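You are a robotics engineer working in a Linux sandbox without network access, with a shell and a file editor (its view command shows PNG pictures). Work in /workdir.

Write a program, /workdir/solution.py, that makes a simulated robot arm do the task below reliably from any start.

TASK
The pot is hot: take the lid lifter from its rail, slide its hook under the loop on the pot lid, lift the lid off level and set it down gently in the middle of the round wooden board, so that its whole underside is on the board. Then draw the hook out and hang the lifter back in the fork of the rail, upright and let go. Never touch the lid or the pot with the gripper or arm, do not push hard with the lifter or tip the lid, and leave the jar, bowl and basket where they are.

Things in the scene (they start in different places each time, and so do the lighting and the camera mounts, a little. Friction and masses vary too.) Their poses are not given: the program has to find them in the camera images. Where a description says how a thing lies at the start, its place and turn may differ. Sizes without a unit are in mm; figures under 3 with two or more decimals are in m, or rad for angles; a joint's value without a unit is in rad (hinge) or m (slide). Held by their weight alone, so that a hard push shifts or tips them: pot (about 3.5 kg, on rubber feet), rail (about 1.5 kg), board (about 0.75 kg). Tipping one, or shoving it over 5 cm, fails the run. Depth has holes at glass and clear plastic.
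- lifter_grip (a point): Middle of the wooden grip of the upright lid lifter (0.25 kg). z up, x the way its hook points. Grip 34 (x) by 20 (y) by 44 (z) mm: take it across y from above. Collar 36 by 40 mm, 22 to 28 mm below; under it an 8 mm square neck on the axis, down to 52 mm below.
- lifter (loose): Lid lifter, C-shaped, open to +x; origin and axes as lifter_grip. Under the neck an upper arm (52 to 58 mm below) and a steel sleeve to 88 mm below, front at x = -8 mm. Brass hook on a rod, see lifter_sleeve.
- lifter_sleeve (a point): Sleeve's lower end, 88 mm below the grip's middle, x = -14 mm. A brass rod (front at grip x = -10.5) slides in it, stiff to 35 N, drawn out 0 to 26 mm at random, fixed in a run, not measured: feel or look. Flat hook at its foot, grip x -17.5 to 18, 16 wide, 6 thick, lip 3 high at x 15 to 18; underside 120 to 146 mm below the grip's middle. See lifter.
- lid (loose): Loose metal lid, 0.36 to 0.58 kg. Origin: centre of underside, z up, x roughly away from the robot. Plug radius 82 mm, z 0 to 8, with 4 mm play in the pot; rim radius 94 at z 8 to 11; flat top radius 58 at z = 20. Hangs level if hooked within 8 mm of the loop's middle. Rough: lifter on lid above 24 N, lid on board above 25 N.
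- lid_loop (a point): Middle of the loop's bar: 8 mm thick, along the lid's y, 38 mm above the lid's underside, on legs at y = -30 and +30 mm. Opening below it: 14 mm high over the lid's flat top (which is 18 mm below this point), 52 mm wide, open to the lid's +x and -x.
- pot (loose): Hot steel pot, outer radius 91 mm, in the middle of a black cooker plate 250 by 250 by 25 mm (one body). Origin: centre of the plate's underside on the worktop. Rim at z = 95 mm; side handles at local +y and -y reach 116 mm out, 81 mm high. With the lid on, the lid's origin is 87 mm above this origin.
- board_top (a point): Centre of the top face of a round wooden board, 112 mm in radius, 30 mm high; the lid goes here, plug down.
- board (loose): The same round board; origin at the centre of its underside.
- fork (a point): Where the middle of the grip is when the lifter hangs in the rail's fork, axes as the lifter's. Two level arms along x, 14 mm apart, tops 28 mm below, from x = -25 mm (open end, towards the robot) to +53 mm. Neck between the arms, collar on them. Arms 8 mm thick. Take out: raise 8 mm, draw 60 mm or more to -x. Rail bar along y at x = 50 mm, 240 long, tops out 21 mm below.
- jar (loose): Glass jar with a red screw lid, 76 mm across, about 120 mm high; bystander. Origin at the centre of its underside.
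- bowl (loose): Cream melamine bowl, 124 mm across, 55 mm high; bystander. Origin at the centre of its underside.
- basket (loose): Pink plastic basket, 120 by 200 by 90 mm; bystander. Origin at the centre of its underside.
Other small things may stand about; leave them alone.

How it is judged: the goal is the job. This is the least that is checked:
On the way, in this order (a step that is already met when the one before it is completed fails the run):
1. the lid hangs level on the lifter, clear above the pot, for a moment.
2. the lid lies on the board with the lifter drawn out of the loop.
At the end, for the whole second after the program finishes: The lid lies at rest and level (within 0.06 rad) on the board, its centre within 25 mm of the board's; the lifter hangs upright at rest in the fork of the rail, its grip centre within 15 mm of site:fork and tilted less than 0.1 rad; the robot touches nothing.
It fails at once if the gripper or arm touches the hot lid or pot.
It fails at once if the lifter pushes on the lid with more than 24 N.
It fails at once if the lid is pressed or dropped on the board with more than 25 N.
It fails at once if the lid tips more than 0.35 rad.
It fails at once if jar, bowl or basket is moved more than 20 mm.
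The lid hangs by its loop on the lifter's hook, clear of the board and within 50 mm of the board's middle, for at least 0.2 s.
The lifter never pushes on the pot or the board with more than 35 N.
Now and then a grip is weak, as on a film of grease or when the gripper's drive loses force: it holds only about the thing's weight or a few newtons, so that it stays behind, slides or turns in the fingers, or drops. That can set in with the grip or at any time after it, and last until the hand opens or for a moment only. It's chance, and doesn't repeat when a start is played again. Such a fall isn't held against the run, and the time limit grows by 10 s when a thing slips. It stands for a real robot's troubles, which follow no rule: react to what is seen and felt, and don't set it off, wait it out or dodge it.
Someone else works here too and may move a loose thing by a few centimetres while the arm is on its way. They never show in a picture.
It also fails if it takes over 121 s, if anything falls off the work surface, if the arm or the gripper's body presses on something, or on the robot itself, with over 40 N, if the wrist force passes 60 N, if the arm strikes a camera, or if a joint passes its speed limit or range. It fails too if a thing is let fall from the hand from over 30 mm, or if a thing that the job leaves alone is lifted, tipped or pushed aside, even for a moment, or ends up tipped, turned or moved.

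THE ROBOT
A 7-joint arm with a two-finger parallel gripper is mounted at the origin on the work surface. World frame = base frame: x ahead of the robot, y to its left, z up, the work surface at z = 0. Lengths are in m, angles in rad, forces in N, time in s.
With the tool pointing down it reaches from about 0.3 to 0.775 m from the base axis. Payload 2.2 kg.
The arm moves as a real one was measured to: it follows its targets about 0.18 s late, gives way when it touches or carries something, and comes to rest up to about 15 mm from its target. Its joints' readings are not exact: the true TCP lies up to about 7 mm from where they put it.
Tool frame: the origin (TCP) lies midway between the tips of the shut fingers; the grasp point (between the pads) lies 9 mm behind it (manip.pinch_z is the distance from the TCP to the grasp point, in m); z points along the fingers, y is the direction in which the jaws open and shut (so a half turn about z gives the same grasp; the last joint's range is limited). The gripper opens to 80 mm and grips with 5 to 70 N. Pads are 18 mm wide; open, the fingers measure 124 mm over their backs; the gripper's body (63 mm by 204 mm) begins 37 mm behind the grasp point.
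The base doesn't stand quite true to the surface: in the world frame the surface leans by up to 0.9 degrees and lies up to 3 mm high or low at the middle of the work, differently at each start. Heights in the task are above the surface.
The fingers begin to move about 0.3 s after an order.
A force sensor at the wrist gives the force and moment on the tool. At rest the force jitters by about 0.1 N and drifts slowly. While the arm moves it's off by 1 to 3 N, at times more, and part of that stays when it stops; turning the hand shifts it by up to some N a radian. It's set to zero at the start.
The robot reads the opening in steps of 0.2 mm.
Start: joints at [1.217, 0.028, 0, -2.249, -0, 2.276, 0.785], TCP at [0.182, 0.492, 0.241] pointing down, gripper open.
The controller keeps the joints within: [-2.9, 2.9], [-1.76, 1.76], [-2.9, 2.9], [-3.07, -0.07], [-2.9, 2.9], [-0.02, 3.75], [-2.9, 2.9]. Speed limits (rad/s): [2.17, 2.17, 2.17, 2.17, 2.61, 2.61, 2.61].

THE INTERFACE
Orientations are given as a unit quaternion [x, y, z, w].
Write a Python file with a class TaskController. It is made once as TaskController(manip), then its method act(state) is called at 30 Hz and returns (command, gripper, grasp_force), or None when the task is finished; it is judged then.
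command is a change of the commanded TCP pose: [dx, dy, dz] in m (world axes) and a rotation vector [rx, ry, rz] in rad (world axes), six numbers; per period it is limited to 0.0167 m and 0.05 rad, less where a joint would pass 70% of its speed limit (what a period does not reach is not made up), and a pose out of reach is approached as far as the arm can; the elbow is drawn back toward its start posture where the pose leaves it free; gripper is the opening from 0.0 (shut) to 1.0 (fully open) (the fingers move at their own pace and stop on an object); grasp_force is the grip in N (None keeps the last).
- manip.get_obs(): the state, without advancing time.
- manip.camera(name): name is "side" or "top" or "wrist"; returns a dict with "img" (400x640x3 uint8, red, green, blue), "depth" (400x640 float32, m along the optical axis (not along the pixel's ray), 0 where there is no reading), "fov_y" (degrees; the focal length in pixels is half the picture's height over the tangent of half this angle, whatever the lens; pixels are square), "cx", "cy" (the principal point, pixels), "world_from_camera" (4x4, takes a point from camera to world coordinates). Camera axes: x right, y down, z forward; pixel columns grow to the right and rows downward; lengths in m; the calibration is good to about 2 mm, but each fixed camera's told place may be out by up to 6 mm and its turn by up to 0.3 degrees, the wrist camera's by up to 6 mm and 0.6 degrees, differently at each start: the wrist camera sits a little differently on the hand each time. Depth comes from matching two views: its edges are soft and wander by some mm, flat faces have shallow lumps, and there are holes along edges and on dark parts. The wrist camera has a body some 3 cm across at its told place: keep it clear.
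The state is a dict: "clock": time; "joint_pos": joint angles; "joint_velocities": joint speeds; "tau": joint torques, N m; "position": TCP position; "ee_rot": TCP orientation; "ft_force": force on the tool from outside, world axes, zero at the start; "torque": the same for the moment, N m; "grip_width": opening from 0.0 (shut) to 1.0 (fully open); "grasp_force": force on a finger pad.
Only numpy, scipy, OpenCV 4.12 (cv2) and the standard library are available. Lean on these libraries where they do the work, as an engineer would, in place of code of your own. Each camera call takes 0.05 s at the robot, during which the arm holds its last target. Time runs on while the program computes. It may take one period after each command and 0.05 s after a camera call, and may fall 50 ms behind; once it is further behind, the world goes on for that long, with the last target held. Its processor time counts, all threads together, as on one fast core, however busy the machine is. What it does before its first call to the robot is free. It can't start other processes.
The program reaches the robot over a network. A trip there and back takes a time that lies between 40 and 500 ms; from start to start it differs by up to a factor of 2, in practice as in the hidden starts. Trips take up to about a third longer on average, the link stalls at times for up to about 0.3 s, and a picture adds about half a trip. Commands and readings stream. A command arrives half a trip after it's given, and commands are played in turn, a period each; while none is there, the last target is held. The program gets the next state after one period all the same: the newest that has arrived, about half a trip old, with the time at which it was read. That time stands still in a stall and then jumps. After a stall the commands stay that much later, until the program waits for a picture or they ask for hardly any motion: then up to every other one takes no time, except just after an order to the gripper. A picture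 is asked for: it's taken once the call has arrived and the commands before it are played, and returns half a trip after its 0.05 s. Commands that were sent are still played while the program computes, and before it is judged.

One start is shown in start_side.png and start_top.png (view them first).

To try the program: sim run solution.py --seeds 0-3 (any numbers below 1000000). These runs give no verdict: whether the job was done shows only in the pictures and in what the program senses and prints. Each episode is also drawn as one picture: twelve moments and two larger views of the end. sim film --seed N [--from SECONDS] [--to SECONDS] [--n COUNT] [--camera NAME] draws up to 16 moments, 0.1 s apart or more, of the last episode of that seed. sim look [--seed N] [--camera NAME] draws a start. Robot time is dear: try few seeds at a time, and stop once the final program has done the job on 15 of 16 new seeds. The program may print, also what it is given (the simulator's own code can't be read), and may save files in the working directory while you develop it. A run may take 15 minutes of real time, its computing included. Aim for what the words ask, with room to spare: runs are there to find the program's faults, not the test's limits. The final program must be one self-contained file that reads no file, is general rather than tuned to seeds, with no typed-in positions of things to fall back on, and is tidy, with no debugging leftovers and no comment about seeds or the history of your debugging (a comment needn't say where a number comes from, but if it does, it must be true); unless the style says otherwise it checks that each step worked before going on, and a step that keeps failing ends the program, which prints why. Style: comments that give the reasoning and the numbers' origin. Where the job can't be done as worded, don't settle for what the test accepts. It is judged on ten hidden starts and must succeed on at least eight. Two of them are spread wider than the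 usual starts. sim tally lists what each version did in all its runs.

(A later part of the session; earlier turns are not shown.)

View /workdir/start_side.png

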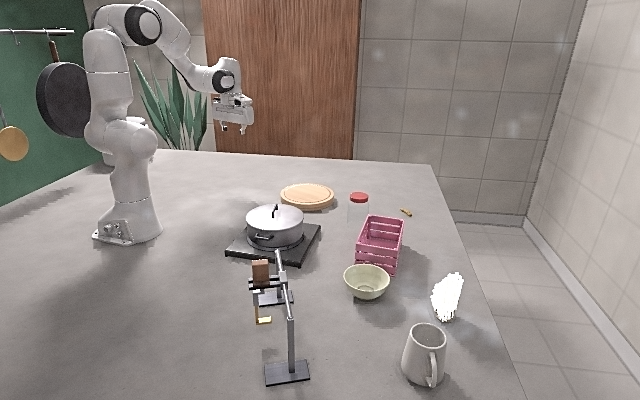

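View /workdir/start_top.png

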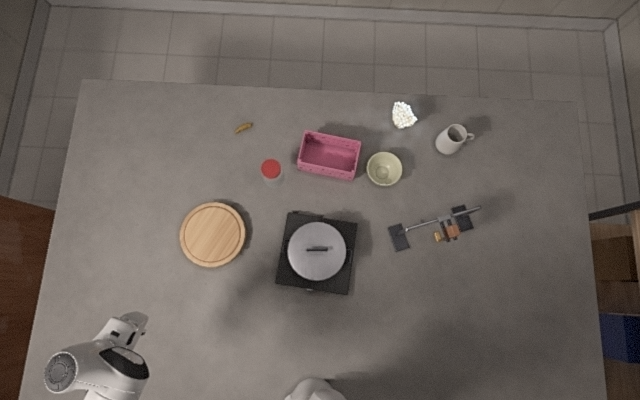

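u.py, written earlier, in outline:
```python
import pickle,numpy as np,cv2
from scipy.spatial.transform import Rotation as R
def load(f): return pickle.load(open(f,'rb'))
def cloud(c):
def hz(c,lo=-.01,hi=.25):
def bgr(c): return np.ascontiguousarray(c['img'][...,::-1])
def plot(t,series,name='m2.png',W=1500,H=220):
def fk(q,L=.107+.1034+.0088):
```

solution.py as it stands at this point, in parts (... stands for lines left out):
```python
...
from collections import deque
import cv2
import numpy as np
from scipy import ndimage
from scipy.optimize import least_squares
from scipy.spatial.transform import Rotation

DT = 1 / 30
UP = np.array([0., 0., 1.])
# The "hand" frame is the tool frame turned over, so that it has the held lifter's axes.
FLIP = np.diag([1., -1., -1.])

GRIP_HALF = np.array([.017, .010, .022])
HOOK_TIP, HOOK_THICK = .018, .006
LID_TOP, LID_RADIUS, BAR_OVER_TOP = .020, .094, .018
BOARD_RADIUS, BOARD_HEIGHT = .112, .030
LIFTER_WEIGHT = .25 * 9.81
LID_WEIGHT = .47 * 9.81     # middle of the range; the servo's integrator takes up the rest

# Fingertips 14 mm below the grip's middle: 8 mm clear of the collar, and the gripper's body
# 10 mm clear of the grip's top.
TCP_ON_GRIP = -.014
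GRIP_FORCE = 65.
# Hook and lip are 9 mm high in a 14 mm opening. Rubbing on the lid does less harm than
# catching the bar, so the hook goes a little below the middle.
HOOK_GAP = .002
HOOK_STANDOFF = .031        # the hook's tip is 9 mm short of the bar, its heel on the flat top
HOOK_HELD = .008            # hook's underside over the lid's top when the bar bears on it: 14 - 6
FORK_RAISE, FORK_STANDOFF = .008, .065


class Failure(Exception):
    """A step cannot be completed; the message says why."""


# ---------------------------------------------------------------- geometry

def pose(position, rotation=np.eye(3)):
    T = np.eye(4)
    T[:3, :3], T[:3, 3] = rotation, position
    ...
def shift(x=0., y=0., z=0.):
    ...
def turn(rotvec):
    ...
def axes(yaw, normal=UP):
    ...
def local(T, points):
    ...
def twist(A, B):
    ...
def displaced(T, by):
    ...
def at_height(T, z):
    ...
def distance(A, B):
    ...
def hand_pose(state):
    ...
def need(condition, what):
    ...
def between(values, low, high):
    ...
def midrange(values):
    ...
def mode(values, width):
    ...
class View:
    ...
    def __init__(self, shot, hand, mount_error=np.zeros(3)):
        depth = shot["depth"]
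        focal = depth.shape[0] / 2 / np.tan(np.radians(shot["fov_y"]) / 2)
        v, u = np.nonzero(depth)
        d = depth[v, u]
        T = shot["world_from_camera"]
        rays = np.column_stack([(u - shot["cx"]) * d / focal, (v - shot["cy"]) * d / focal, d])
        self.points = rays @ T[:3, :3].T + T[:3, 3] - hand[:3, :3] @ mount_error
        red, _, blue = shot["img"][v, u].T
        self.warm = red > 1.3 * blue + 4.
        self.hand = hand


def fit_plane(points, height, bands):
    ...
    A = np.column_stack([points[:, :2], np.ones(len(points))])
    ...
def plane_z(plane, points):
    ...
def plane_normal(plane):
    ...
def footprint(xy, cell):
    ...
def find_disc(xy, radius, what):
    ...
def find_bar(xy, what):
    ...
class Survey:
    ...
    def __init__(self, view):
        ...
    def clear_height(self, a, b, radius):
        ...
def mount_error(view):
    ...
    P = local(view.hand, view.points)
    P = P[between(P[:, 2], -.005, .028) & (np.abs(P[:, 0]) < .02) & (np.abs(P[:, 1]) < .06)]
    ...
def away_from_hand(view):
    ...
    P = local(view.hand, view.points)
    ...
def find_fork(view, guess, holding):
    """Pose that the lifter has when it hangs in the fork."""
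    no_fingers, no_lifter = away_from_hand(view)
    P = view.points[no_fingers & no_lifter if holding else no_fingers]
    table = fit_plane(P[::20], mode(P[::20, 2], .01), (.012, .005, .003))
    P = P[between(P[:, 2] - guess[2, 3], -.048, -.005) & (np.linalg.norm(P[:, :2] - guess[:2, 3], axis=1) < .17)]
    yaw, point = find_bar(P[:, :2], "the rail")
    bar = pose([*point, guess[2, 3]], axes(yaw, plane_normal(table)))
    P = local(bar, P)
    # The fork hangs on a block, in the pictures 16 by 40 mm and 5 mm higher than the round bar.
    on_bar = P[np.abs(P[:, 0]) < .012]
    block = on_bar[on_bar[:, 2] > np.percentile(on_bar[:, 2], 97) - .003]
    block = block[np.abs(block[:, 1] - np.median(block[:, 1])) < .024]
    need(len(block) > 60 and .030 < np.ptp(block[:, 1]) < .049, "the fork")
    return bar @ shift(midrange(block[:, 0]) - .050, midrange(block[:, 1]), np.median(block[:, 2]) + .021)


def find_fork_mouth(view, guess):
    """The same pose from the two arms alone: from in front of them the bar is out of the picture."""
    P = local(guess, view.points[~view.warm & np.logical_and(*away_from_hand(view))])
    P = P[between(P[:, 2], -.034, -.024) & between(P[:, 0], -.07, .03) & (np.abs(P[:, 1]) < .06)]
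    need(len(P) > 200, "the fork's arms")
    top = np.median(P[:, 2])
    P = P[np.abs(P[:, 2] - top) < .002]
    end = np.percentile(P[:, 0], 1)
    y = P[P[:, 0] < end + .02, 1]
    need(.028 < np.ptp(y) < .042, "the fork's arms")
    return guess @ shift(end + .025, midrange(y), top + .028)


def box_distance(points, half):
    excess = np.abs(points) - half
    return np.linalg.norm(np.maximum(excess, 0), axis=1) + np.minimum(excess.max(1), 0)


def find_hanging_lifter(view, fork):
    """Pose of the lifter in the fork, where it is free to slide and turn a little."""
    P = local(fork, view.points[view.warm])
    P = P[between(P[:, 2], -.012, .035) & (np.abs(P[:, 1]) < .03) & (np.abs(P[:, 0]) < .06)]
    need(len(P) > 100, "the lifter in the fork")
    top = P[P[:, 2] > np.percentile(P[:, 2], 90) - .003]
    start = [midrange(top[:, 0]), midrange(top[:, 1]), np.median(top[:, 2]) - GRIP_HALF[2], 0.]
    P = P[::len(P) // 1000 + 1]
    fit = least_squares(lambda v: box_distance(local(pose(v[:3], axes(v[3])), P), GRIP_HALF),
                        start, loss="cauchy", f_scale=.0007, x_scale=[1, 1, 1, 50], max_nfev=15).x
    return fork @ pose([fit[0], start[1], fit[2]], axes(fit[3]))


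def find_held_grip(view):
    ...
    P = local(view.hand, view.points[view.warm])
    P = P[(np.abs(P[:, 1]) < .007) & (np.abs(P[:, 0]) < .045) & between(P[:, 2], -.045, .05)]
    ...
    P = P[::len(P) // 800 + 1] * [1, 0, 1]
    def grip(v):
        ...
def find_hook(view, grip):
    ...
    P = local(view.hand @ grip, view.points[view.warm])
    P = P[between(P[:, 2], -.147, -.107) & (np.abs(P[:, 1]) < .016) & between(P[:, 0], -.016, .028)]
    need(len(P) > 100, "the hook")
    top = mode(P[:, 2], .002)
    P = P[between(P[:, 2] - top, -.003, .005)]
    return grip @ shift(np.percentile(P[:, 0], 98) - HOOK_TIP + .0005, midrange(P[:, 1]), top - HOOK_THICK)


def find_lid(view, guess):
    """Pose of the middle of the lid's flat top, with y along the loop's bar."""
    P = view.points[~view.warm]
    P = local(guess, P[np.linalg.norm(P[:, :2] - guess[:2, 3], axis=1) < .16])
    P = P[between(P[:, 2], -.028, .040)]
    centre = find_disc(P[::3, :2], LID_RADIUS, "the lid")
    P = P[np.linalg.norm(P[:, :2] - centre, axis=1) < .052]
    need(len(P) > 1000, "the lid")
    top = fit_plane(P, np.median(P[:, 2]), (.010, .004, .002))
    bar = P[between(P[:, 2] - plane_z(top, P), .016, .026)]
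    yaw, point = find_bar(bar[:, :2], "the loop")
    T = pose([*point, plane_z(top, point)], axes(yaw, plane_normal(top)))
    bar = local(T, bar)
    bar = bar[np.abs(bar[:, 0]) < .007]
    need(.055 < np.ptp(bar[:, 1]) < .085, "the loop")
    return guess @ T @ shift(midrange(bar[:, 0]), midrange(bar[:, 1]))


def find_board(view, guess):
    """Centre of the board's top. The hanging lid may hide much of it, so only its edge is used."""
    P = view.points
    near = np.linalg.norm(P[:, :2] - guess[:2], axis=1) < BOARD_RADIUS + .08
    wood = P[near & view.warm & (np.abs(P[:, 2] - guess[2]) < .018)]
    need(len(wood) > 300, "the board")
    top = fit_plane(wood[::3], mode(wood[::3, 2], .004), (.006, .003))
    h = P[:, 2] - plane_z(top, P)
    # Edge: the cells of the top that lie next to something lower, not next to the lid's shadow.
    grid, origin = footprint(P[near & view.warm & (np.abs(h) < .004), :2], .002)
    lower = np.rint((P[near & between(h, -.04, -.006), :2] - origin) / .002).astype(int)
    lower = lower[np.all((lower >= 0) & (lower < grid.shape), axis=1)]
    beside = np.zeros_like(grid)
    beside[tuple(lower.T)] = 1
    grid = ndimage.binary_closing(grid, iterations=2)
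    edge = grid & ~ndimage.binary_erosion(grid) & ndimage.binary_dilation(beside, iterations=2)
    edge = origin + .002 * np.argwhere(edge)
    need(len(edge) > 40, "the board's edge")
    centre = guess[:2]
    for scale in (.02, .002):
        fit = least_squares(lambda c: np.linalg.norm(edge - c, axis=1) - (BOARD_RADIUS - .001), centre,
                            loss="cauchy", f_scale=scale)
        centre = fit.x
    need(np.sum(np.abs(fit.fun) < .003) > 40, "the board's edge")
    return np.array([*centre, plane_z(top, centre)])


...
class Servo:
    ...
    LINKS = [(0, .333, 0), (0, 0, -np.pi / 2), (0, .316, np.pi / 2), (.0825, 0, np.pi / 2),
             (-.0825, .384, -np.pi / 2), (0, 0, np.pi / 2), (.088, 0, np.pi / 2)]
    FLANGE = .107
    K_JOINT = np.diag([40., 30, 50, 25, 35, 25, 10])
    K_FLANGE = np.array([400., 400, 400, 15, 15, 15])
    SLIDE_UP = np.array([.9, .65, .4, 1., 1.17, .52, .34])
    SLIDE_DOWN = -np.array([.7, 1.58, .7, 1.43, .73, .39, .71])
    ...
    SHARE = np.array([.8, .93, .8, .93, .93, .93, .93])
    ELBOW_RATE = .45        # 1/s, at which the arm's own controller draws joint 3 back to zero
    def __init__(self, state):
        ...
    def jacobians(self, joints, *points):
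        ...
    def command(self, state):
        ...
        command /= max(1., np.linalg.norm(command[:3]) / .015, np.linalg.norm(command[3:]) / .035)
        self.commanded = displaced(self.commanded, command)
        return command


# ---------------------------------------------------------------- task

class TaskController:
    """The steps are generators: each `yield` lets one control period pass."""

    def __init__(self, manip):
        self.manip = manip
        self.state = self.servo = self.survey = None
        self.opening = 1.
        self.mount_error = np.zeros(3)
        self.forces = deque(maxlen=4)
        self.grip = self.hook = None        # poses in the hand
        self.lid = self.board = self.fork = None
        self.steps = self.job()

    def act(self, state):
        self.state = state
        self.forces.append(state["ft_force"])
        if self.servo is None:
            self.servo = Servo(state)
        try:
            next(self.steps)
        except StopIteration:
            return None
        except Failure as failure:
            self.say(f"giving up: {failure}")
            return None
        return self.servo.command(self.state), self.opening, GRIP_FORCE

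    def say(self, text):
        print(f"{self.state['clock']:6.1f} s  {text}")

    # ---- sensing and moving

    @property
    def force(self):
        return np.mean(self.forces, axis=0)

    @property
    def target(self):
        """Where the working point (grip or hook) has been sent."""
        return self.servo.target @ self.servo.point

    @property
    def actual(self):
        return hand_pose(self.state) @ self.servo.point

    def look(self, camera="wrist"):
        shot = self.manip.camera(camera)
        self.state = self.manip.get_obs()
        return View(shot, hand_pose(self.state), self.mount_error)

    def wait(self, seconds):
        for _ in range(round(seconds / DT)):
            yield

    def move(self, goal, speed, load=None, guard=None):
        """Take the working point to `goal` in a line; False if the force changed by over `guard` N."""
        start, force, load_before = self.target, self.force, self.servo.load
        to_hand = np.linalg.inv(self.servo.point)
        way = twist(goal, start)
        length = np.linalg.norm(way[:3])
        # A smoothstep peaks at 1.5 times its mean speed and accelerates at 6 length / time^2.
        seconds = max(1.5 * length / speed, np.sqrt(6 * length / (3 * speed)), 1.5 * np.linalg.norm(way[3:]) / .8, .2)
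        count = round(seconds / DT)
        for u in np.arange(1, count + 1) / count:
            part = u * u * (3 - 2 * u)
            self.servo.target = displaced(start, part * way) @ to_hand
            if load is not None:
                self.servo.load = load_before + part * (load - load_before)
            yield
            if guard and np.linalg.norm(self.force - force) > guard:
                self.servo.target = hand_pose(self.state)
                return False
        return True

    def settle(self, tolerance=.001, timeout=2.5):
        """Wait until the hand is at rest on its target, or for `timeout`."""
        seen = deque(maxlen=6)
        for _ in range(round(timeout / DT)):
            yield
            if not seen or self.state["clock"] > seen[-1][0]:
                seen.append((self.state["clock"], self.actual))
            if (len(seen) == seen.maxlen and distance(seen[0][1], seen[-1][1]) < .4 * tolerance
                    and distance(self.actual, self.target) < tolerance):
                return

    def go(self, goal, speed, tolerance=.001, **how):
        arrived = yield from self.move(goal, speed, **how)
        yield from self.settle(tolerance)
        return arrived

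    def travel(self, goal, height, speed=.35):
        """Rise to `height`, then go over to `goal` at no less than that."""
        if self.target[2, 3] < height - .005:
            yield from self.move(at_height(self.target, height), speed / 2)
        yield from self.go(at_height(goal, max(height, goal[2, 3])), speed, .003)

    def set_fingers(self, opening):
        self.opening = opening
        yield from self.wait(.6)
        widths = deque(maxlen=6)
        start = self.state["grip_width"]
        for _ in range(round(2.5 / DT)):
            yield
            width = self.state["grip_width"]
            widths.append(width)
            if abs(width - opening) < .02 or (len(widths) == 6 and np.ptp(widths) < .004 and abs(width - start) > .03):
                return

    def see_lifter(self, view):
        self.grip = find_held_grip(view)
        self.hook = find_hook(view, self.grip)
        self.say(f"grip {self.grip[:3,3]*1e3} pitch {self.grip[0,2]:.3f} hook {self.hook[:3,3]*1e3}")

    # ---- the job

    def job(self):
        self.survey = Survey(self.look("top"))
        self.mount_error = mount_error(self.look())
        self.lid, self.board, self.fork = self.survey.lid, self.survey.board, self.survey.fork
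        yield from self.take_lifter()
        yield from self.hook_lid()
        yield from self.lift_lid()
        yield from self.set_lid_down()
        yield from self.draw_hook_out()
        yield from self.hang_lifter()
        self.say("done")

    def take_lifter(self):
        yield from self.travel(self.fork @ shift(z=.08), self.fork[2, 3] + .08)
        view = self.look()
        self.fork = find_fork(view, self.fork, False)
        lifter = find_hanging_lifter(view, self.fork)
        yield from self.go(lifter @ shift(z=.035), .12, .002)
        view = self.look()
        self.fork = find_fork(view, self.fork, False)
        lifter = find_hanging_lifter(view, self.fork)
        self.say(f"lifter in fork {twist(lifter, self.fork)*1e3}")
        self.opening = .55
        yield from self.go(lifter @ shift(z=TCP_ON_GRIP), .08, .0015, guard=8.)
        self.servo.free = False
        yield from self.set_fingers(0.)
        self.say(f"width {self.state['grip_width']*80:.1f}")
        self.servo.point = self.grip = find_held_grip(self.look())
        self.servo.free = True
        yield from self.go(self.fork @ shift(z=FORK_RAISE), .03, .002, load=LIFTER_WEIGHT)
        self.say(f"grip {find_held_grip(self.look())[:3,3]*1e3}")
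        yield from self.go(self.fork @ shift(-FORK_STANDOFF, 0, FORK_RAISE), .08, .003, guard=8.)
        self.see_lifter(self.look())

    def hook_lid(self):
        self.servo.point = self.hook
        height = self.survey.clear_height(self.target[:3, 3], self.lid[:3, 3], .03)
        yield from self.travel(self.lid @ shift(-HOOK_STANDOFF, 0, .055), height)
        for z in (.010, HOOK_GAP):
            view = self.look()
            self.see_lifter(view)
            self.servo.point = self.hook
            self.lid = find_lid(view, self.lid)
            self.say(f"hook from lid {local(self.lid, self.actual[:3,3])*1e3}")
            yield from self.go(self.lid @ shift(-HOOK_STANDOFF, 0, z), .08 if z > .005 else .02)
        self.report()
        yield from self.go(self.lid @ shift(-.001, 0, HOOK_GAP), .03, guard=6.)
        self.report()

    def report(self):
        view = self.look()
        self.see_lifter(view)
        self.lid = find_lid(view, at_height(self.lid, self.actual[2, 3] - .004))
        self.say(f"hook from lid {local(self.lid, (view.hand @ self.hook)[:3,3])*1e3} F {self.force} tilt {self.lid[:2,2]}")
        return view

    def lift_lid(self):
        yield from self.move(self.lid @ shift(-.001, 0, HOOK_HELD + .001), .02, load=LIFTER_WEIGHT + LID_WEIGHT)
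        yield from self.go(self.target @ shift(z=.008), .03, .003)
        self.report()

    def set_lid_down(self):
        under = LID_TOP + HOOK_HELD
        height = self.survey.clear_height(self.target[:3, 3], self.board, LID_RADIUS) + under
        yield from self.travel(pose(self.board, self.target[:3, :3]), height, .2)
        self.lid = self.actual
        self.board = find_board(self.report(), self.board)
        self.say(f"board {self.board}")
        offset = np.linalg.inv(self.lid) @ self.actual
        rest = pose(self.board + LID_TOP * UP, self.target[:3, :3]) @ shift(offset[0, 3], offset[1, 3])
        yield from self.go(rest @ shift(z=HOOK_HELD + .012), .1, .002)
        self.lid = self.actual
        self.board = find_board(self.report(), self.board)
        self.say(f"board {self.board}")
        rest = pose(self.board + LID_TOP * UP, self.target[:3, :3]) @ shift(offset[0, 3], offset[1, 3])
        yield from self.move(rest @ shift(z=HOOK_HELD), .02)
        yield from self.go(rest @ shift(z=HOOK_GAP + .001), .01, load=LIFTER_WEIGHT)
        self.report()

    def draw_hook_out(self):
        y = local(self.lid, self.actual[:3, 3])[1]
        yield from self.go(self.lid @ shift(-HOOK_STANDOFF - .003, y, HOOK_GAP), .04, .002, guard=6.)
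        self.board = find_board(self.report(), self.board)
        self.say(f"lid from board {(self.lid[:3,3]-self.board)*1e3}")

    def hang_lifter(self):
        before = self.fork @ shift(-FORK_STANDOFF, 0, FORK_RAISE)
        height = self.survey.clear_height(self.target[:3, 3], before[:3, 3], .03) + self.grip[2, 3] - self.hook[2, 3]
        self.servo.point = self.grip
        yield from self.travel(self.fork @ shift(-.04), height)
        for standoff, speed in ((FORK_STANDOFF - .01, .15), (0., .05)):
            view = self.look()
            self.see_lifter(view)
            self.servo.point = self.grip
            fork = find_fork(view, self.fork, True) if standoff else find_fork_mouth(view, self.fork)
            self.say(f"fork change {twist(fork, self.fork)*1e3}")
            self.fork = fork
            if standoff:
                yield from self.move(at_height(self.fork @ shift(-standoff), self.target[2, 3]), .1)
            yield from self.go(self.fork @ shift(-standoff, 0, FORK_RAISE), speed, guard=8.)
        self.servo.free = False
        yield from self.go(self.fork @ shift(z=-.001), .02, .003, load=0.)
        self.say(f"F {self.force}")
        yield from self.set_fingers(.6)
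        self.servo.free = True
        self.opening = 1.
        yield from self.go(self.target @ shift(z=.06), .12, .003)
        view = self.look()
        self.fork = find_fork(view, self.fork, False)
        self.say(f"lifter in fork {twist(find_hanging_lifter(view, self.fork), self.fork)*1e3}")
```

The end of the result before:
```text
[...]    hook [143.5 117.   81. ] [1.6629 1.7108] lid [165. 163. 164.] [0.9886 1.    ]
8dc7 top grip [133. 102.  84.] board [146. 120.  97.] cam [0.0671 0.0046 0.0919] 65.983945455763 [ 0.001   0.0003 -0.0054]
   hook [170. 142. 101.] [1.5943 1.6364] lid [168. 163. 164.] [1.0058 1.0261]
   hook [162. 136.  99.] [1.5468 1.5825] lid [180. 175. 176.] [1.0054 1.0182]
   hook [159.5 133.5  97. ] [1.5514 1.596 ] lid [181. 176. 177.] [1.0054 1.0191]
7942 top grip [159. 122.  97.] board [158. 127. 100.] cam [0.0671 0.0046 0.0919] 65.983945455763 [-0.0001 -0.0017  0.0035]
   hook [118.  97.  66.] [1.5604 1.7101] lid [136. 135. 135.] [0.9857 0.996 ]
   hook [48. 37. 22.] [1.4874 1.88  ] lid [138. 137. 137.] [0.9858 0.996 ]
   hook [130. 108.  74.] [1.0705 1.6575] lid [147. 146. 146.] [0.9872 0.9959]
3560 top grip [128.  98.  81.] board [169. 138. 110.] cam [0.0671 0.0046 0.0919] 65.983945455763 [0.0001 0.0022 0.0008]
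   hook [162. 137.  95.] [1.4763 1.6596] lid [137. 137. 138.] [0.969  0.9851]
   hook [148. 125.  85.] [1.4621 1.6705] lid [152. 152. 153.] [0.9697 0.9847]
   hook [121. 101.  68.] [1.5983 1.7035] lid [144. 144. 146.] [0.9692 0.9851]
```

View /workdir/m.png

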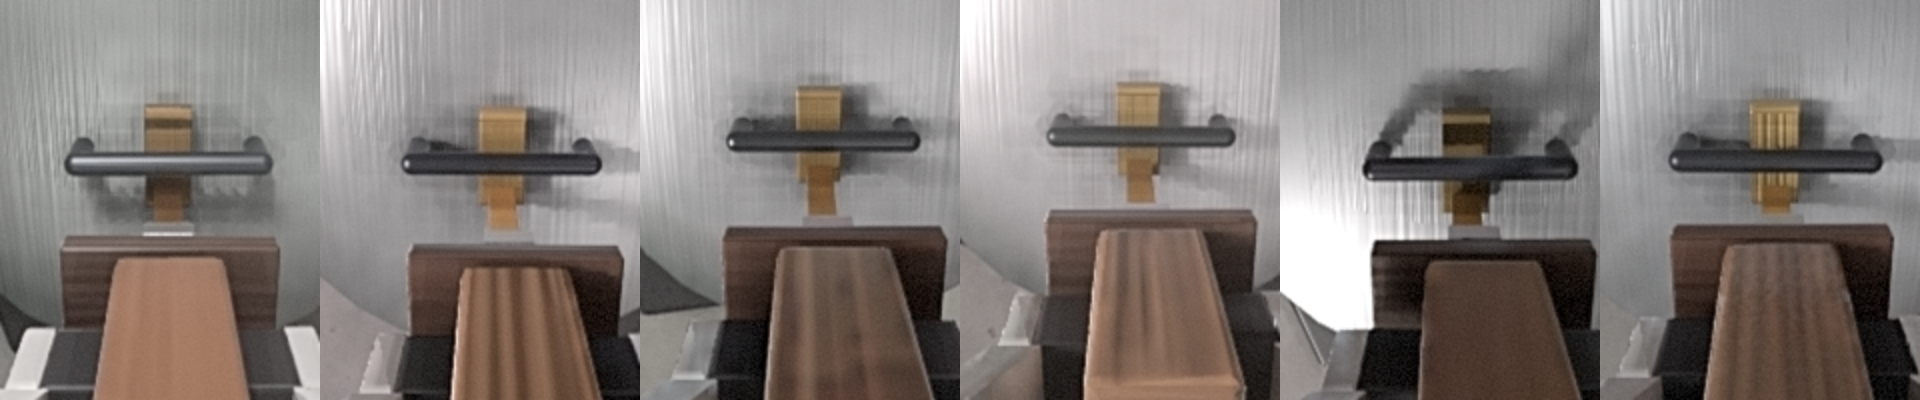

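```bash
cd /workdir; python3 - <<'E'
s=open('solution.py').read()
def rep(a,b,new):
    global s
    i=s.index(a);j=s.index(b,i) if b else len(s);s=s[:i]+new+s[j:]
s=s.replace('''    """A step cannot be completed; the message says why."""
''','''    """A step did not work; the message says why."""


class Dropped(Exception):
    """The fingers have shut on nothing while they should hold the lifter."""
''')
s=s.replace("        self.warm = red > 1.3 * blue + 4.\n","        # In the pictures red / blue is about 1.0 on steel and over 1.45 on wood and brass.\n        self.warm = red > 1.22 * blue + 4.\n")
s=s.replace('''def mode(''','''def span(values):
    return np.ptp(np.percentile(values, [3, 97]))


def mode(''')
s=s.replace(".030 < np.ptp(block[:, 1]) < .049",".030 < span(block[:, 1]) < .045").replace(".028 < np.ptp(y) < .042",".027 < span(y) < .038").replace(".055 < np.ptp(bar[:, 1]) < .085",".052 < span(bar[:, 1]) < .075")
s=s.replace("P = local(guess, view.points[~view.warm & np.logical_and(*away_from_hand(view))])","P = local(guess, view.points[np.logical_and(*away_from_hand(view))])")
rep("def find_hanging_lifter","def find_lid",'''def find_upright_lifter(view, guess):
    """Pose of a lifter that hangs or stands near `guess`, from the top face of its grip."""
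    P = local(guess, view.points[view.warm & away_from_hand(view)[0]])
    P = P[between(P[:, 2], .005, .04) & (np.abs(P[:, 1]) < .04) & (np.abs(P[:, 0]) < .06)]
    need(len(P) > 100, "the lifter's grip")
    top = P[np.abs(P[:, 2] - mode(P[:, 2], .003)) < .003]
    dx, dy, _, _ = cv2.fitLine(top[:, :2].astype(np.float32), cv2.DIST_L2, 0, 1e-4, 1e-4).ravel().astype(float)
    turned = pose([0, 0, 0], axes(np.arctan2(dy * np.sign(dx), abs(dx))))
    top = local(turned, top)
    need(.024 < span(top[:, 0]) < .038 and .012 < span(top[:, 1]) < .024, "the top of the lifter's grip")
    return guess @ turned @ shift(midrange(top[:, 0]), midrange(top[:, 1]), np.median(top[:, 2]) - GRIP_HALF[2])


def find_held_grip(view):
    """Pose of the grip between the fingers. The pads leave it free only in x, z and pitch."""
    P = local(view.hand, view.points)
    P = P[(np.abs(P[:, 1]) < .006) & (np.abs(P[:, 0]) < .036) & between(P[:, 2], -.03, .041) & view.warm]
    need(len(P) > 300, "the lifter between the fingers")
    P = P[::len(P) // 800 + 1] * [1, 0, 1]

    def grip(v):
        return pose([v[0], 0, v[1]], turn([0, v[2], 0]))

    # The corner between the top and the front gives the start; the fit finds the rest.
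    corner = P[np.argsort(P[:, 0] + P[:, 2])[-5]]
    start = [corner[0] - GRIP_HALF[0], corner[2] - GRIP_HALF[2], 0.]
    fit = least_squares(lambda v: box_distance(local(grip(v), P), GRIP_HALF), start,
                        loss="cauchy", f_scale=.0007, x_scale=[1, 1, 40], max_nfev=25)
    need(np.median(np.abs(fit.fun)) < .001, "the lifter between the fingers")
    return grip(fit.x)


def find_hook(view):
    """Pose, from the grip, of the hook's underside on the grip's axis: the rod's length varies."""
    P = local(view.hand @ find_held_grip(view), view.points[view.warm])
    P = P[between(P[:, 2], -.147, -.107) & (np.abs(P[:, 1]) < .016) & between(P[:, 0], -.016, .028)]
    need(len(P) > 100, "the hook")
    top = mode(P[:, 2], .002)
    return shift(0, midrange(P[np.abs(P[:, 2] - top) < .003, 1]), top - HOOK_THICK)


''')
s=s.replace("HOOK_TIP, HOOK_THICK = .018, .006","HOOK_THICK = .006").replace("LID_TOP, LID_RADIUS, BAR_OVER_TOP = .020, .094, .018","LID_TOP, LID_RADIUS = .020, .094")
rep("    near = np.linalg.norm(P[:, :2] - guess[:2], axis=1) < BOARD_RADIUS + .08","    h = P[:, 2] - plane_z(top, P)",'''    near = np.linalg.norm(P[:, :2] - guess[:2], axis=1) < BOARD_RADIUS + .08
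    top = fit_plane(P[::20], guess[2] - BOARD_HEIGHT, (.015, .006, .003)) + [0, 0, BOARD_HEIGHT]
''')
rep("class TaskController",None,'''class TaskController:
    """The steps are generators: each `yield` lets one control period pass."""

    def __init__(self, manip):
        self.manip = manip
        self.state = self.servo = self.survey = None
        self.mount_error = np.zeros(3)
        self.forces = deque(maxlen=4)
        self.opening = 1.
        self.holding = False
        self.grip = self.grip_as_taken = None       # poses in the hand
        self.hook = None                            # pose from the grip
        self.lid = self.board = self.fork = None    # as last seen
        self.steps = self.job()

    def act(self, state):
        self.state = state
        self.forces.append(state["ft_force"])
        if self.servo is None:
            self.servo = Servo(state)
        try:
            next(self.steps)
        except StopIteration:
            return None
        except (Failure, Dropped) as failure:
            self.say(f"giving up: {failure}")
            return None
        return self.servo.command(self.state), self.opening, GRIP_FORCE

    def say(self, text):
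        print(f"{self.state['clock']:6.1f} s  {text}")

    # ---- sensing

    @property
    def force(self):
        return np.mean(self.forces, axis=0)

    @property
    def target(self):
        """Where the working point (TCP, grip or hook) has been sent."""
        return self.servo.target @ self.servo.point

    @property
    def actual(self):
        return hand_pose(self.state) @ self.servo.point

    def check_still_held(self):
        if self.holding and self.state["grip_width"] < .15:     # the grip's 20 mm are 0.25
            self.holding = False
            raise Dropped("the lifter has left the fingers")

    def grip_is_weak(self):
        return self.state["grasp_force"] < GRIP_FORCE / 2

    def grip_has_slipped(self):
        """Felt or seen. A sound grip is seen in the same place to about 0.5 mm and 0.01 rad."""
        moved = twist(self.grip, self.grip_as_taken)
        return self.grip_is_weak() or np.linalg.norm(moved[:3]) > .0025 or np.linalg.norm(moved[3:]) > .05

    def see(self, find, camera="wrist"):
        """What `find` makes of a new picture; a bad picture is taken again."""
        for tries_left in (2, 1, 0):
            shot = self.manip.camera(camera)
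            self.state = self.manip.get_obs()
            self.check_still_held()
            try:
                return find(View(shot, hand_pose(self.state), self.mount_error))
            except Failure:
                if not tries_left:
                    raise

    def see_grip(self):
        self.grip = self.servo.point = self.see(find_held_grip)

    def see_fork(self, find):
        self.grip, self.fork = self.see(lambda view: (find_held_grip(view), find(view)))
        self.servo.point = self.grip

    def see_lid(self, hanging=False):
        """Find lifter and lid anew; returns the hook's place from the middle of the lid's top."""
        def find(view):
            grip = find_held_grip(view)
            return grip, find_lid(view, view.hand @ grip @ self.hook @ shift(z=-HOOK_HELD) if hanging else self.lid)

        self.grip, self.lid = self.see(find)
        self.servo.point = self.grip @ self.hook
        return local(self.lid, self.actual[:3, 3])

    def see_board(self):
        self.board = self.see(lambda view: find_board(view, self.board))

    # ---- moving

    def wait(self, seconds):
        for _ in range(round(seconds / DT)):
            self.check_still_held()
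            yield

    def move(self, goal, speed, load=None):
        """Take the working point to `goal` in a line; the weight carried becomes `load` on the way."""
        start, load_before = self.target, self.servo.load
        to_hand = np.linalg.inv(self.servo.point)
        way = twist(goal, start)
        length, angle = np.linalg.norm(way[:3]), np.linalg.norm(way[3:])
        # A smoothstep peaks at 1.5 times its mean speed and starts with 6 length / time^2, here
        # held to full speed in a third of a second. The hand turns at up to 0.8 rad/s.
        seconds = max(1.5 * length / speed, np.sqrt(2 * length / speed), 1.5 * angle / .8, .2)
        count = round(seconds / DT)
        for u in np.arange(1, count + 1) / count:
            part = u * u * (3 - 2 * u)
            self.servo.target = displaced(start, part * way) @ to_hand
            if load is not None:
                self.servo.load = load_before + part * (load - load_before)
            yield from self.wait(DT)

    def go(self, goal, speed, tolerance=.002, load=None):
        """Move, then wait up to 2.5 s for the hand to be at rest within `tolerance`."""
        yield from self.move(goal, speed, load)
        seen = deque(maxlen=6)
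        for _ in range(round(2.5 / DT)):
            yield from self.wait(DT)
            if not seen or self.state["clock"] > seen[-1][0]:       # the clock stands in a stall
                seen.append((self.state["clock"], self.actual))
            if (len(seen) == seen.maxlen and distance(seen[0][1], seen[-1][1]) < .4 * tolerance
                    and distance(self.actual, self.target) < tolerance):
                return

    def guarded(self, motion, newtons, what, firm_grip=False):
        """Play a motion; on meeting something (or on losing the grip) go back to where that was felt."""
        before = self.force
        for _ in motion:
            yield
            blocked = np.linalg.norm(self.force - before) > newtons
            if blocked or (firm_grip and self.grip_is_weak()):
                yield from self.go(self.actual, .1, .003)
                raise Failure(f"{'met resistance' if blocked else 'the grip went weak'} {what}")

    def rise(self, height, speed=.18):
        if self.target[2, 3] < height - .003:
            yield from self.move(at_height(self.target, height), speed)

    def travel(self, goal, height, speed=.35):
        """Rise to `height`, then go over to `goal` at no less than that."""
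        yield from self.rise(height, speed / 2)
        yield from self.go(at_height(goal, max(height, goal[2, 3])), speed, .004)

    def grasp(self):
        self.servo.free = False
        self.opening = 0.
        for _ in range(round(2.5 / DT)):
            yield
            if self.state["grip_width"] < .27:
                break
        yield from self.wait(.25)
        self.servo.free = True
        if not .21 < self.state["grip_width"] < .27:
            raise Failure(f"the fingers shut to {80 * self.state['grip_width']:.0f} mm, not on the 20 mm grip")
        self.holding = True
        self.see_grip()
        self.grip_as_taken = self.grip

    def release(self):
        self.holding = False
        self.opening = HALF_OPEN
        for _ in range(round(2.5 / DT)):
            yield
            if abs(self.state["grip_width"] - HALF_OPEN) < .05:
                break
        else:
            raise Failure("the fingers do not open")
        self.servo.point, self.servo.load, self.servo.free = np.eye(4), 0., True

    def stand(self, place):
        """Lower the working point until the lifter's weight is on `place`, and let go."""
        yield from self.move(place, .02)
        self.servo.free = False
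        yield from self.go(place @ shift(z=-.001), .005, .004, load=0.)
        yield from self.release()

    # ---- the job

    def job(self):
        self.survey = self.see(Survey, "top")
        self.lid, self.board, self.fork = self.survey.lid, self.survey.board, self.survey.fork
        self.mount_error = self.see(mount_error)
        for step in (self.take_lifter, self.lift_lid, self.set_lid_down, self.draw_hook_out, self.hang_lifter):
            yield from self.attempt(step)
        self.say("finished")

    def attempt(self, step):
        """Every step begins by looking how things stand, so it can simply be begun again."""
        for tries_left in (3, 2, 1, 0):
            try:
                return (yield from step())
            except Failure as failure:
                if not tries_left:
                    raise Failure(f"{step.__name__} keeps failing: {failure}")
                self.say(f"{step.__name__}: {failure}; trying again")

    def see_hanging_lifter(self):
        def find(view):
            fork = find_fork(view, self.fork, holding=False)
            return fork, find_upright_lifter(view, fork)

        self.fork, lifter = self.see(find)
        return lifter

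    def grasp_in_fork(self):
        yield from self.release()
        self.opening = 1.
        yield from self.travel(self.fork @ shift(z=.08), self.fork[2, 3] + .08)
        for _ in range(4):
            over = self.see_hanging_lifter() @ shift(z=.035)
            if distance(over, self.actual) < .008:
                break
            yield from self.go(over, .12)
        self.opening = HALF_OPEN
        down = self.go(over @ shift(z=TCP_ON_GRIP - .035), .07, .0015)
        yield from self.guarded(down, 5., "going down over the grip")
        self.see(find_held_grip)        # it is still there, and between the fingers
        yield from self.grasp()

    def take_lifter(self):
        if self.holding:
            yield from self.put_in_fork()
        yield from self.grasp_in_fork()
        try:
            x = local(self.fork, self.actual[:3, 3])[0]
            yield from self.go(self.fork @ shift(x, 0, FORK_RAISE), .03, load=LIFTER_WEIGHT)
            self.see_grip()
            if self.grip_has_slipped():
                raise Failure("the lifter stayed behind in the fork")
            out = self.go(self.fork @ shift(-FORK_STANDOFF, 0, FORK_RAISE), .06, .003)
            yield from self.guarded(out, 5., "drawing the lifter out of the fork", firm_grip=True)
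            self.see_grip()
        except Dropped as dropped:
            raise Failure(dropped)
        if self.grip_has_slipped():
            raise Failure("the lifter slipped on leaving the fork")
        self.hook = self.see(find_hook)
        self.say(f"lifter taken, its hook {-1000 * self.hook[2, 3]:.0f} mm below the grip")

    def hook_is_in_loop(self):
        x, y, z = local(self.lid, self.actual[:3, 3])
        return -HOOK_STANDOFF + .007 < x < .02 and abs(y) < .03 and z < .012

    def regrip(self):
        """Stand the lifter on the lid's flat top, where it is, and take it afresh."""
        self.say("the lifter has slipped: standing it on the lid to take it afresh")
        x, y, _ = self.see_lid(hanging=True)
        yield from self.stand(self.lid @ shift(x, y, 0))
        lifter = self.lid @ shift(x, y, 0) @ np.linalg.inv(self.hook)
        yield from self.go(lifter @ shift(z=TCP_ON_GRIP), .05)
        yield from self.grasp()
        self.servo.point = self.grip @ self.hook
        yield from self.go(self.lid @ shift(x, y, HOOK_GAP), .01, load=LIFTER_WEIGHT)

    def bring_hook_before_loop(self):
        clear = .032        # over the lid's top: 10 mm over the bar
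        for _ in range(6):
            x, y, z = self.see_lid()
            off = np.hypot(x + HOOK_STANDOFF, y)
            if off < .004 and z < HOOK_GAP + .004:
                return
            if off < .006 and z < clear + .006:
                down = self.go(self.lid @ shift(-HOOK_STANDOFF, 0, HOOK_GAP + .001), .035, .0015)
                yield from self.guarded(down, 4., "lowering the hook to the lid")
            else:
                yield from self.rise(self.lid[2, 3] + clear)
                yield from self.go(self.lid @ shift(-HOOK_STANDOFF, 0, clear), .08)
        raise Failure("the hook does not come to rest before the loop")

    def slide_hook(self, x):
        """Along the lid's top to `x` from the loop; returns where the hook is seen then."""
        now, y, z = self.see_lid()
        if self.grip_has_slipped():
            yield from self.regrip()
        elif abs(z - HOOK_GAP) > .0015:
            yield from self.go(self.lid @ shift(now, y, HOOK_GAP), .01, .0012, load=LIFTER_WEIGHT)
        yield from self.guarded(self.go(self.lid @ shift(x, 0, HOOK_GAP), .03, .0015), 5., "sliding the hook")
        return self.see_lid()

    def lift_lid(self):
        self.servo.point = self.grip @ self.hook
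        if distance(self.actual, self.lid) > .1:
            height = self.survey.clear_height(self.target[:3, 3], self.lid[:3, 3], .03)
            yield from self.travel(self.lid @ shift(-HOOK_STANDOFF, 0, .055), height)
        if not self.hook_is_in_loop():
            yield from self.bring_hook_before_loop()
        x, y, _ = yield from self.slide_hook(-.001)
        # The bar has room from 6.5 mm behind the grip's axis to 11 mm before it; the lid hangs
        # level up to 8 mm to the side.
        if abs(x) > .005 or abs(y) > .004 or self.grip_has_slipped():
            raise Failure(f"the hook is {1000 * x:.0f}, {1000 * y:.0f} mm from the loop's middle, or has slipped")

        # At first only by 6 mm: a weak grip then slides without leaving the fingers.
        resting, force = self.lid, self.force
        yield from self.move(resting @ shift(x, y, HOOK_HELD + .001), .02, load=LIFTER_WEIGHT + LID_WEIGHT)
        yield from self.go(resting @ shift(x, y, HOOK_HELD + .006), .02, .003)
        self.see_lid(hanging=True)
        weight = force[2] - self.force[2]
        tilt = np.arccos(min(1., self.lid[:3, 2] @ resting[:3, 2]))
        slipped = self.grip_has_slipped()
        if slipped or weight < 2. or tilt > .1:        # the lightest lid weighs 3.5 N
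            self.lid = resting
            yield from self.go(resting @ shift(x, y, HOOK_GAP + .001), .015, load=LIFTER_WEIGHT)
            raise Failure("the lifter slid in the fingers" if slipped else
                          f"the lid does not hang level ({weight:.1f} N, {tilt:.2f} rad)")
        self.say(f"lid on the hook: {weight:.1f} N, {tilt:.2f} rad from level")

    def set_lid_down(self):
        x, y, _ = local(self.lid, self.actual[:3, 3]) if self.hook_is_in_loop() else self.see_lid(hanging=True)
        upright = self.target[:3, :3]

        def over_board(gap):
            """The hook's pose with the lid `gap` over the middle of the board."""
            return pose(self.board, upright) @ shift(x, y, LID_TOP + HOOK_HELD + gap)

        way = (self.board - self.target[:3, 3]) * [1, 1, 0]
        if np.linalg.norm(way) > .1:
            # From straight above the lid would hide the board, so the first look is 70 mm short.
            height = self.survey.clear_height(self.target[:3, 3], self.board, LID_RADIUS) + LID_TOP + HOOK_HELD
            yield from self.travel(displaced(over_board(0), np.r_[-.07 * way / np.linalg.norm(way), 0, 0, 0]), height, .22)
            self.see_board()
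            yield from self.move(at_height(over_board(0), height), .15)
        for _ in range(4):
            yield from self.go(over_board(.014), .11, .003, load=LIFTER_WEIGHT + LID_WEIGHT)
            self.see_board()
            x, y, _ = self.see_lid(hanging=True)
            if distance(over_board(.014), self.actual) < .008:
                break

        # The lid meets the board at the slow end of the first move.
        yield from self.move(over_board(0), .02)
        yield from self.go(over_board(HOOK_GAP + .0005 - HOOK_HELD), .012, load=LIFTER_WEIGHT)
        self.see_board()
        _, _, z = self.see_lid(hanging=True)
        off = self.lid[:3, 3] - self.board - LID_TOP * UP
        # The rim overhangs the board from 18 mm off centre.
        if np.hypot(*off[:2]) > .010 or off[2] > .004 or z > HOOK_HELD - .001:
            raise Failure(f"the lid does not rest in the middle of the board: {np.round(1000 * off)} mm off")
        self.say(f"lid on the board, {1000 * np.hypot(*off[:2]):.1f} mm from its middle")

    def draw_hook_out(self):
        yield from self.slide_hook(-HOOK_STANDOFF - .002)
        if self.hook_is_in_loop():
            raise Failure("the hook is still in the loop")
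        self.see_board()
        off = np.linalg.norm(self.lid[:2, 3] - self.board[:2])
        self.say(f"hook out, the lid {1000 * off:.1f} mm from the board's middle")

    def put_in_fork(self):
        """From before or inside the fork, hang the lifter up and let go."""
        self.see_grip()
        x = local(self.fork, self.actual[:3, 3])[0]
        # From 15 mm behind its place the lifter's weight is well over the arms, which end at 25.
        if x < -.015:
            if x < -.033:
                # The rail tips easily, so the neck is lined up exactly, 5 mm before the arms.
                yield from self.go(self.fork @ shift(-.034, 0, FORK_RAISE), .05, .0012)
            yield from self.guarded(self.go(self.fork @ shift(z=FORK_RAISE), .03), 4., "entering the fork")
            x = 0.
        yield from self.stand(self.fork @ shift(x))

    def hang_lifter(self):
        if not self.holding:
            yield from self.grasp_in_fork()
            yield from self.go(self.fork @ shift(z=FORK_RAISE), .03, load=LIFTER_WEIGHT)
        else:
            self.servo.point = self.grip
            before = shift(-FORK_STANDOFF, 0, FORK_RAISE)
            if distance(self.actual, self.fork) > .09:
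                height = self.survey.clear_height(self.target[:3, 3], self.fork[:3, 3], .03) - self.hook[2, 3]
                yield from self.travel(self.fork @ shift(-.04), max(height, self.fork[2, 3] + .13))
                self.see_fork(lambda view: find_fork(view, self.fork, holding=True))
                yield from self.move(at_height(self.fork @ before, self.target[2, 3]), .1)
            for _ in range(3):
                yield from self.guarded(self.go(self.fork @ before, .14), 6., "going down before the fork")
                self.see_fork(lambda view: find_fork_mouth(view, self.fork))
                if distance(self.actual, self.fork @ before) < .008:
                    break
        yield from self.put_in_fork()
        self.opening = 1.
        yield from self.go(self.target @ shift(z=.055), .12, .003)
        off = local(self.fork, self.see_hanging_lifter()[:3, 3])
        # A tilt of 0.1 rad would move the grip's top 5 mm and lift the collar 2 mm.
        if np.linalg.norm(off) > .007 or abs(off[2]) > .002:
            raise Failure(f"the lifter hangs {np.round(1000 * off)} mm from its place")
        self.say(f"lifter hung up, {1000 * np.linalg.norm(off):.1f} mm from its place")
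''')
s=s.replace("FORK_RAISE, FORK_STANDOFF = .008, .065","FORK_RAISE, FORK_STANDOFF = .008, .060").replace("GRIP_FORCE = 65.\n","GRIP_FORCE = 65.\nHALF_OPEN = .55             # 44 mm: 12 mm clear of the grip on each side\n")
s=s.replace("        off = local(self.fork, self.see_hanging_lifter()[:3, 3])\n","        lifter = self.see_hanging_lifter()\n        off = local(self.fork, lifter[:3, 3])\n")
open('solution.py','w').write(s)
E
cat > t9.py <<'E'
from u import run
from solution import *
np.set_printoptions(precision=1,suppress=True,linewidth=150)
def T(f):
    try: return f()
    except Failure as e: return str(e)
for n in ('179723','0fc4','20ba','8dc7','7942','3560','0946'):
    log,p=run(n);V=lambda i:View(p[i],hand_pose(p[i]['st']),p[i]['me']);print(n)
    S=Survey(V(0));
    for i in (2,3):
        F=find_fork(V(i),S.fork,False);print(' up',T(lambda:twist(find_upright_lifter(V(i),F),F)*1e3))
    print(' grip',[T(lambda:(twist(find_held_grip(V(i)),np.eye(4))*1e3)[[0,2,4]]) for i in range(4,min(len(p),16),2)]);print(' hook',T(lambda:find_hook(V(6))[:3,3]*1e3))
    if len(p)>12: print(' board',[T(lambda:find_board(V(i),S.board)*1e3) for i in range(12,min(len(p),16))])
    if len(p)>17: print(' mouth',T(lambda:twist(find_fork_mouth(V(17),p[17]['fork']),p[17]['fork'])*1e3))
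E
OMP_NUM_THREADS=1 python3 t9.py
```

```text
179723
 up [ 0.6 -0.1 -0.1  0.2  0.4 20.1]
 up [ 0.6 -0.5 -0.1  0.1  0.1  6.2]
 grip [array([-0.1, 14.2, -2.5]), array([-0.2, 14.4, -1.9]), array([-0.1, 14.3, -0.9]), array([-0.1, 14.1, -6.4]), array([-0.6, 14.1, -6.1]), array([-0.1, 14.3,  0.9])]
 hook [   0.     0.2 -127.1]
 board [array([540.3, 381.9,  35.1]), array([538.3, 383.1,  34.7]), array([537.8, 382.9,  34.6]), array([537.4, 383.9,  35.1])]
 mouth [ 2.4  2.1 -0.   0.   0.   0. ]
0fc4
 up [ 2.1 -0.7 -0.2  0.  -0.1 -5.7]
 up [ 2.4 -0.9 -0.2  0.  -0.2 -9.7]
 grip [array([-0.3, 14.4, -6.4]), array([-0.3, 14.4, -8.7]), array([-0.3, 14.4, -7.7]), array([-0.3, 14.5, -5.9]), array([ -0.4,  14.2, -10.1]), array([-0.3, 14.6, -6.6])]
 hook [   0.     0.  -132.7]
 board [array([547. , 408. ,  38.5]), array([561.7, 400.6,  38.5]), array([561.1, 400.6,  37.9]), array([560.6, 401.2,  38.5])]
 mouth [ 2.5  2.6 -0.3  0.   0.   0. ]
20ba
 up [  2.3   0.1   0.1   0.4  -0.4 -28.3]
 up [  2.3  -0.1   0.1   0.5  -0.4 -29. ]
 grip [array([ 0.1, 14.6, -1. ]), array([ 0.1, 14.7, -5.2]), array([ 0.1, 14.7, -5.1]), array([ 0.1, 14.6, -4.4]), array([ 0.3, 14.6, -6.1]), array([ 0.1, 14.5, -6.3])]
 hook [   0.     0.7 -145.2]
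 board [array([540.6, 405.3,  32.9]), array([526. , 427.6,  32.2]), array([525.4, 427.8,  32.3]), array([525.1, 428.3,  32.9])]
 mouth [ 2.5  2.6 -0.2  0.   0.   0. ]
8dc7
 up [ 3.5 -1.8 -0.1  0.3  0.8 33.9]
 up [ 3.3 -1.4 -0.1  0.1  0.3 13.3]
 grip [array([-0.5, 14.3, -3.9]), array([-0.4, 14.4, -5.8]), array([-0.5, 14.5, -2.7]), array([-0.4, 14.5, -4. ]), array([-0.5, 14.2, -7.5]), array([-0.4, 14.5, -4.5])]
 hook [   0.     0.4 -144.3]
 board [array([409.9, 412.1,  37.5]), array([407.7, 413. ,  37.2]), array([407.3, 412.9,  37.2]), array([406.9, 413.7,  37.7])]
 mouth [ 2.4  2.4 -0.1  0.   0.   0. ]
7942
 up [-0.9  0.4  0.2 -0.2  0.1 19.7]
 up [-0.8  0.4  0.2 -0.1  0.  14.2]
 grip [array([-1.5, 14.1, -0.1]), array([-1.4, 14.2, -0.7]), array([-1.4, 14.1, -3.4]), array([-1.4, 14.1,  2.3]), array([-1.4, 14.2, -2.7])]
 hook [   0.     0.6 -123.7]
 board [array([ 580.3, -370.9,   35.4]), array([ 582.2, -367.2,   35.2])]
3560
 up [ 2.9  0.8  0.1  0.  -0.1 -4.3]
 up [  2.8   0.7   0.    0.   -0.2 -12.3]
 grip [array([ 0.6, 14.6, -7.8]), array([ 0.5, 14.7, -2.9]), array([ 0.5, 14.7, -2.6]), array([ 0.6, 14.8, -3.9]), array([ 0.7, 14.8, -7.1]), array([ 0.6, 14.7, -8.8])]
 hook [   0.     0.5 -124.2]
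 board [array([495.7, 429. ,  39.8]), array([494.2, 430.1,  39.6]), array([493.7, 430.1,  39.5]), array([493.2, 431. ,  39.9])]
 mouth [ 2.8  2.9 -0.4  0.   0.   0. ]
0946
 up [0.4 0.7 0.1 0.  0.1 7.6]
 up [ 0.3  0.7  0.  -0.   0.4 39.4]
 grip [array([ 0.8, 14.4, -5.3]), 'cannot see the lifter between the fingers']
 hook cannot see the lifter between the fingers
```

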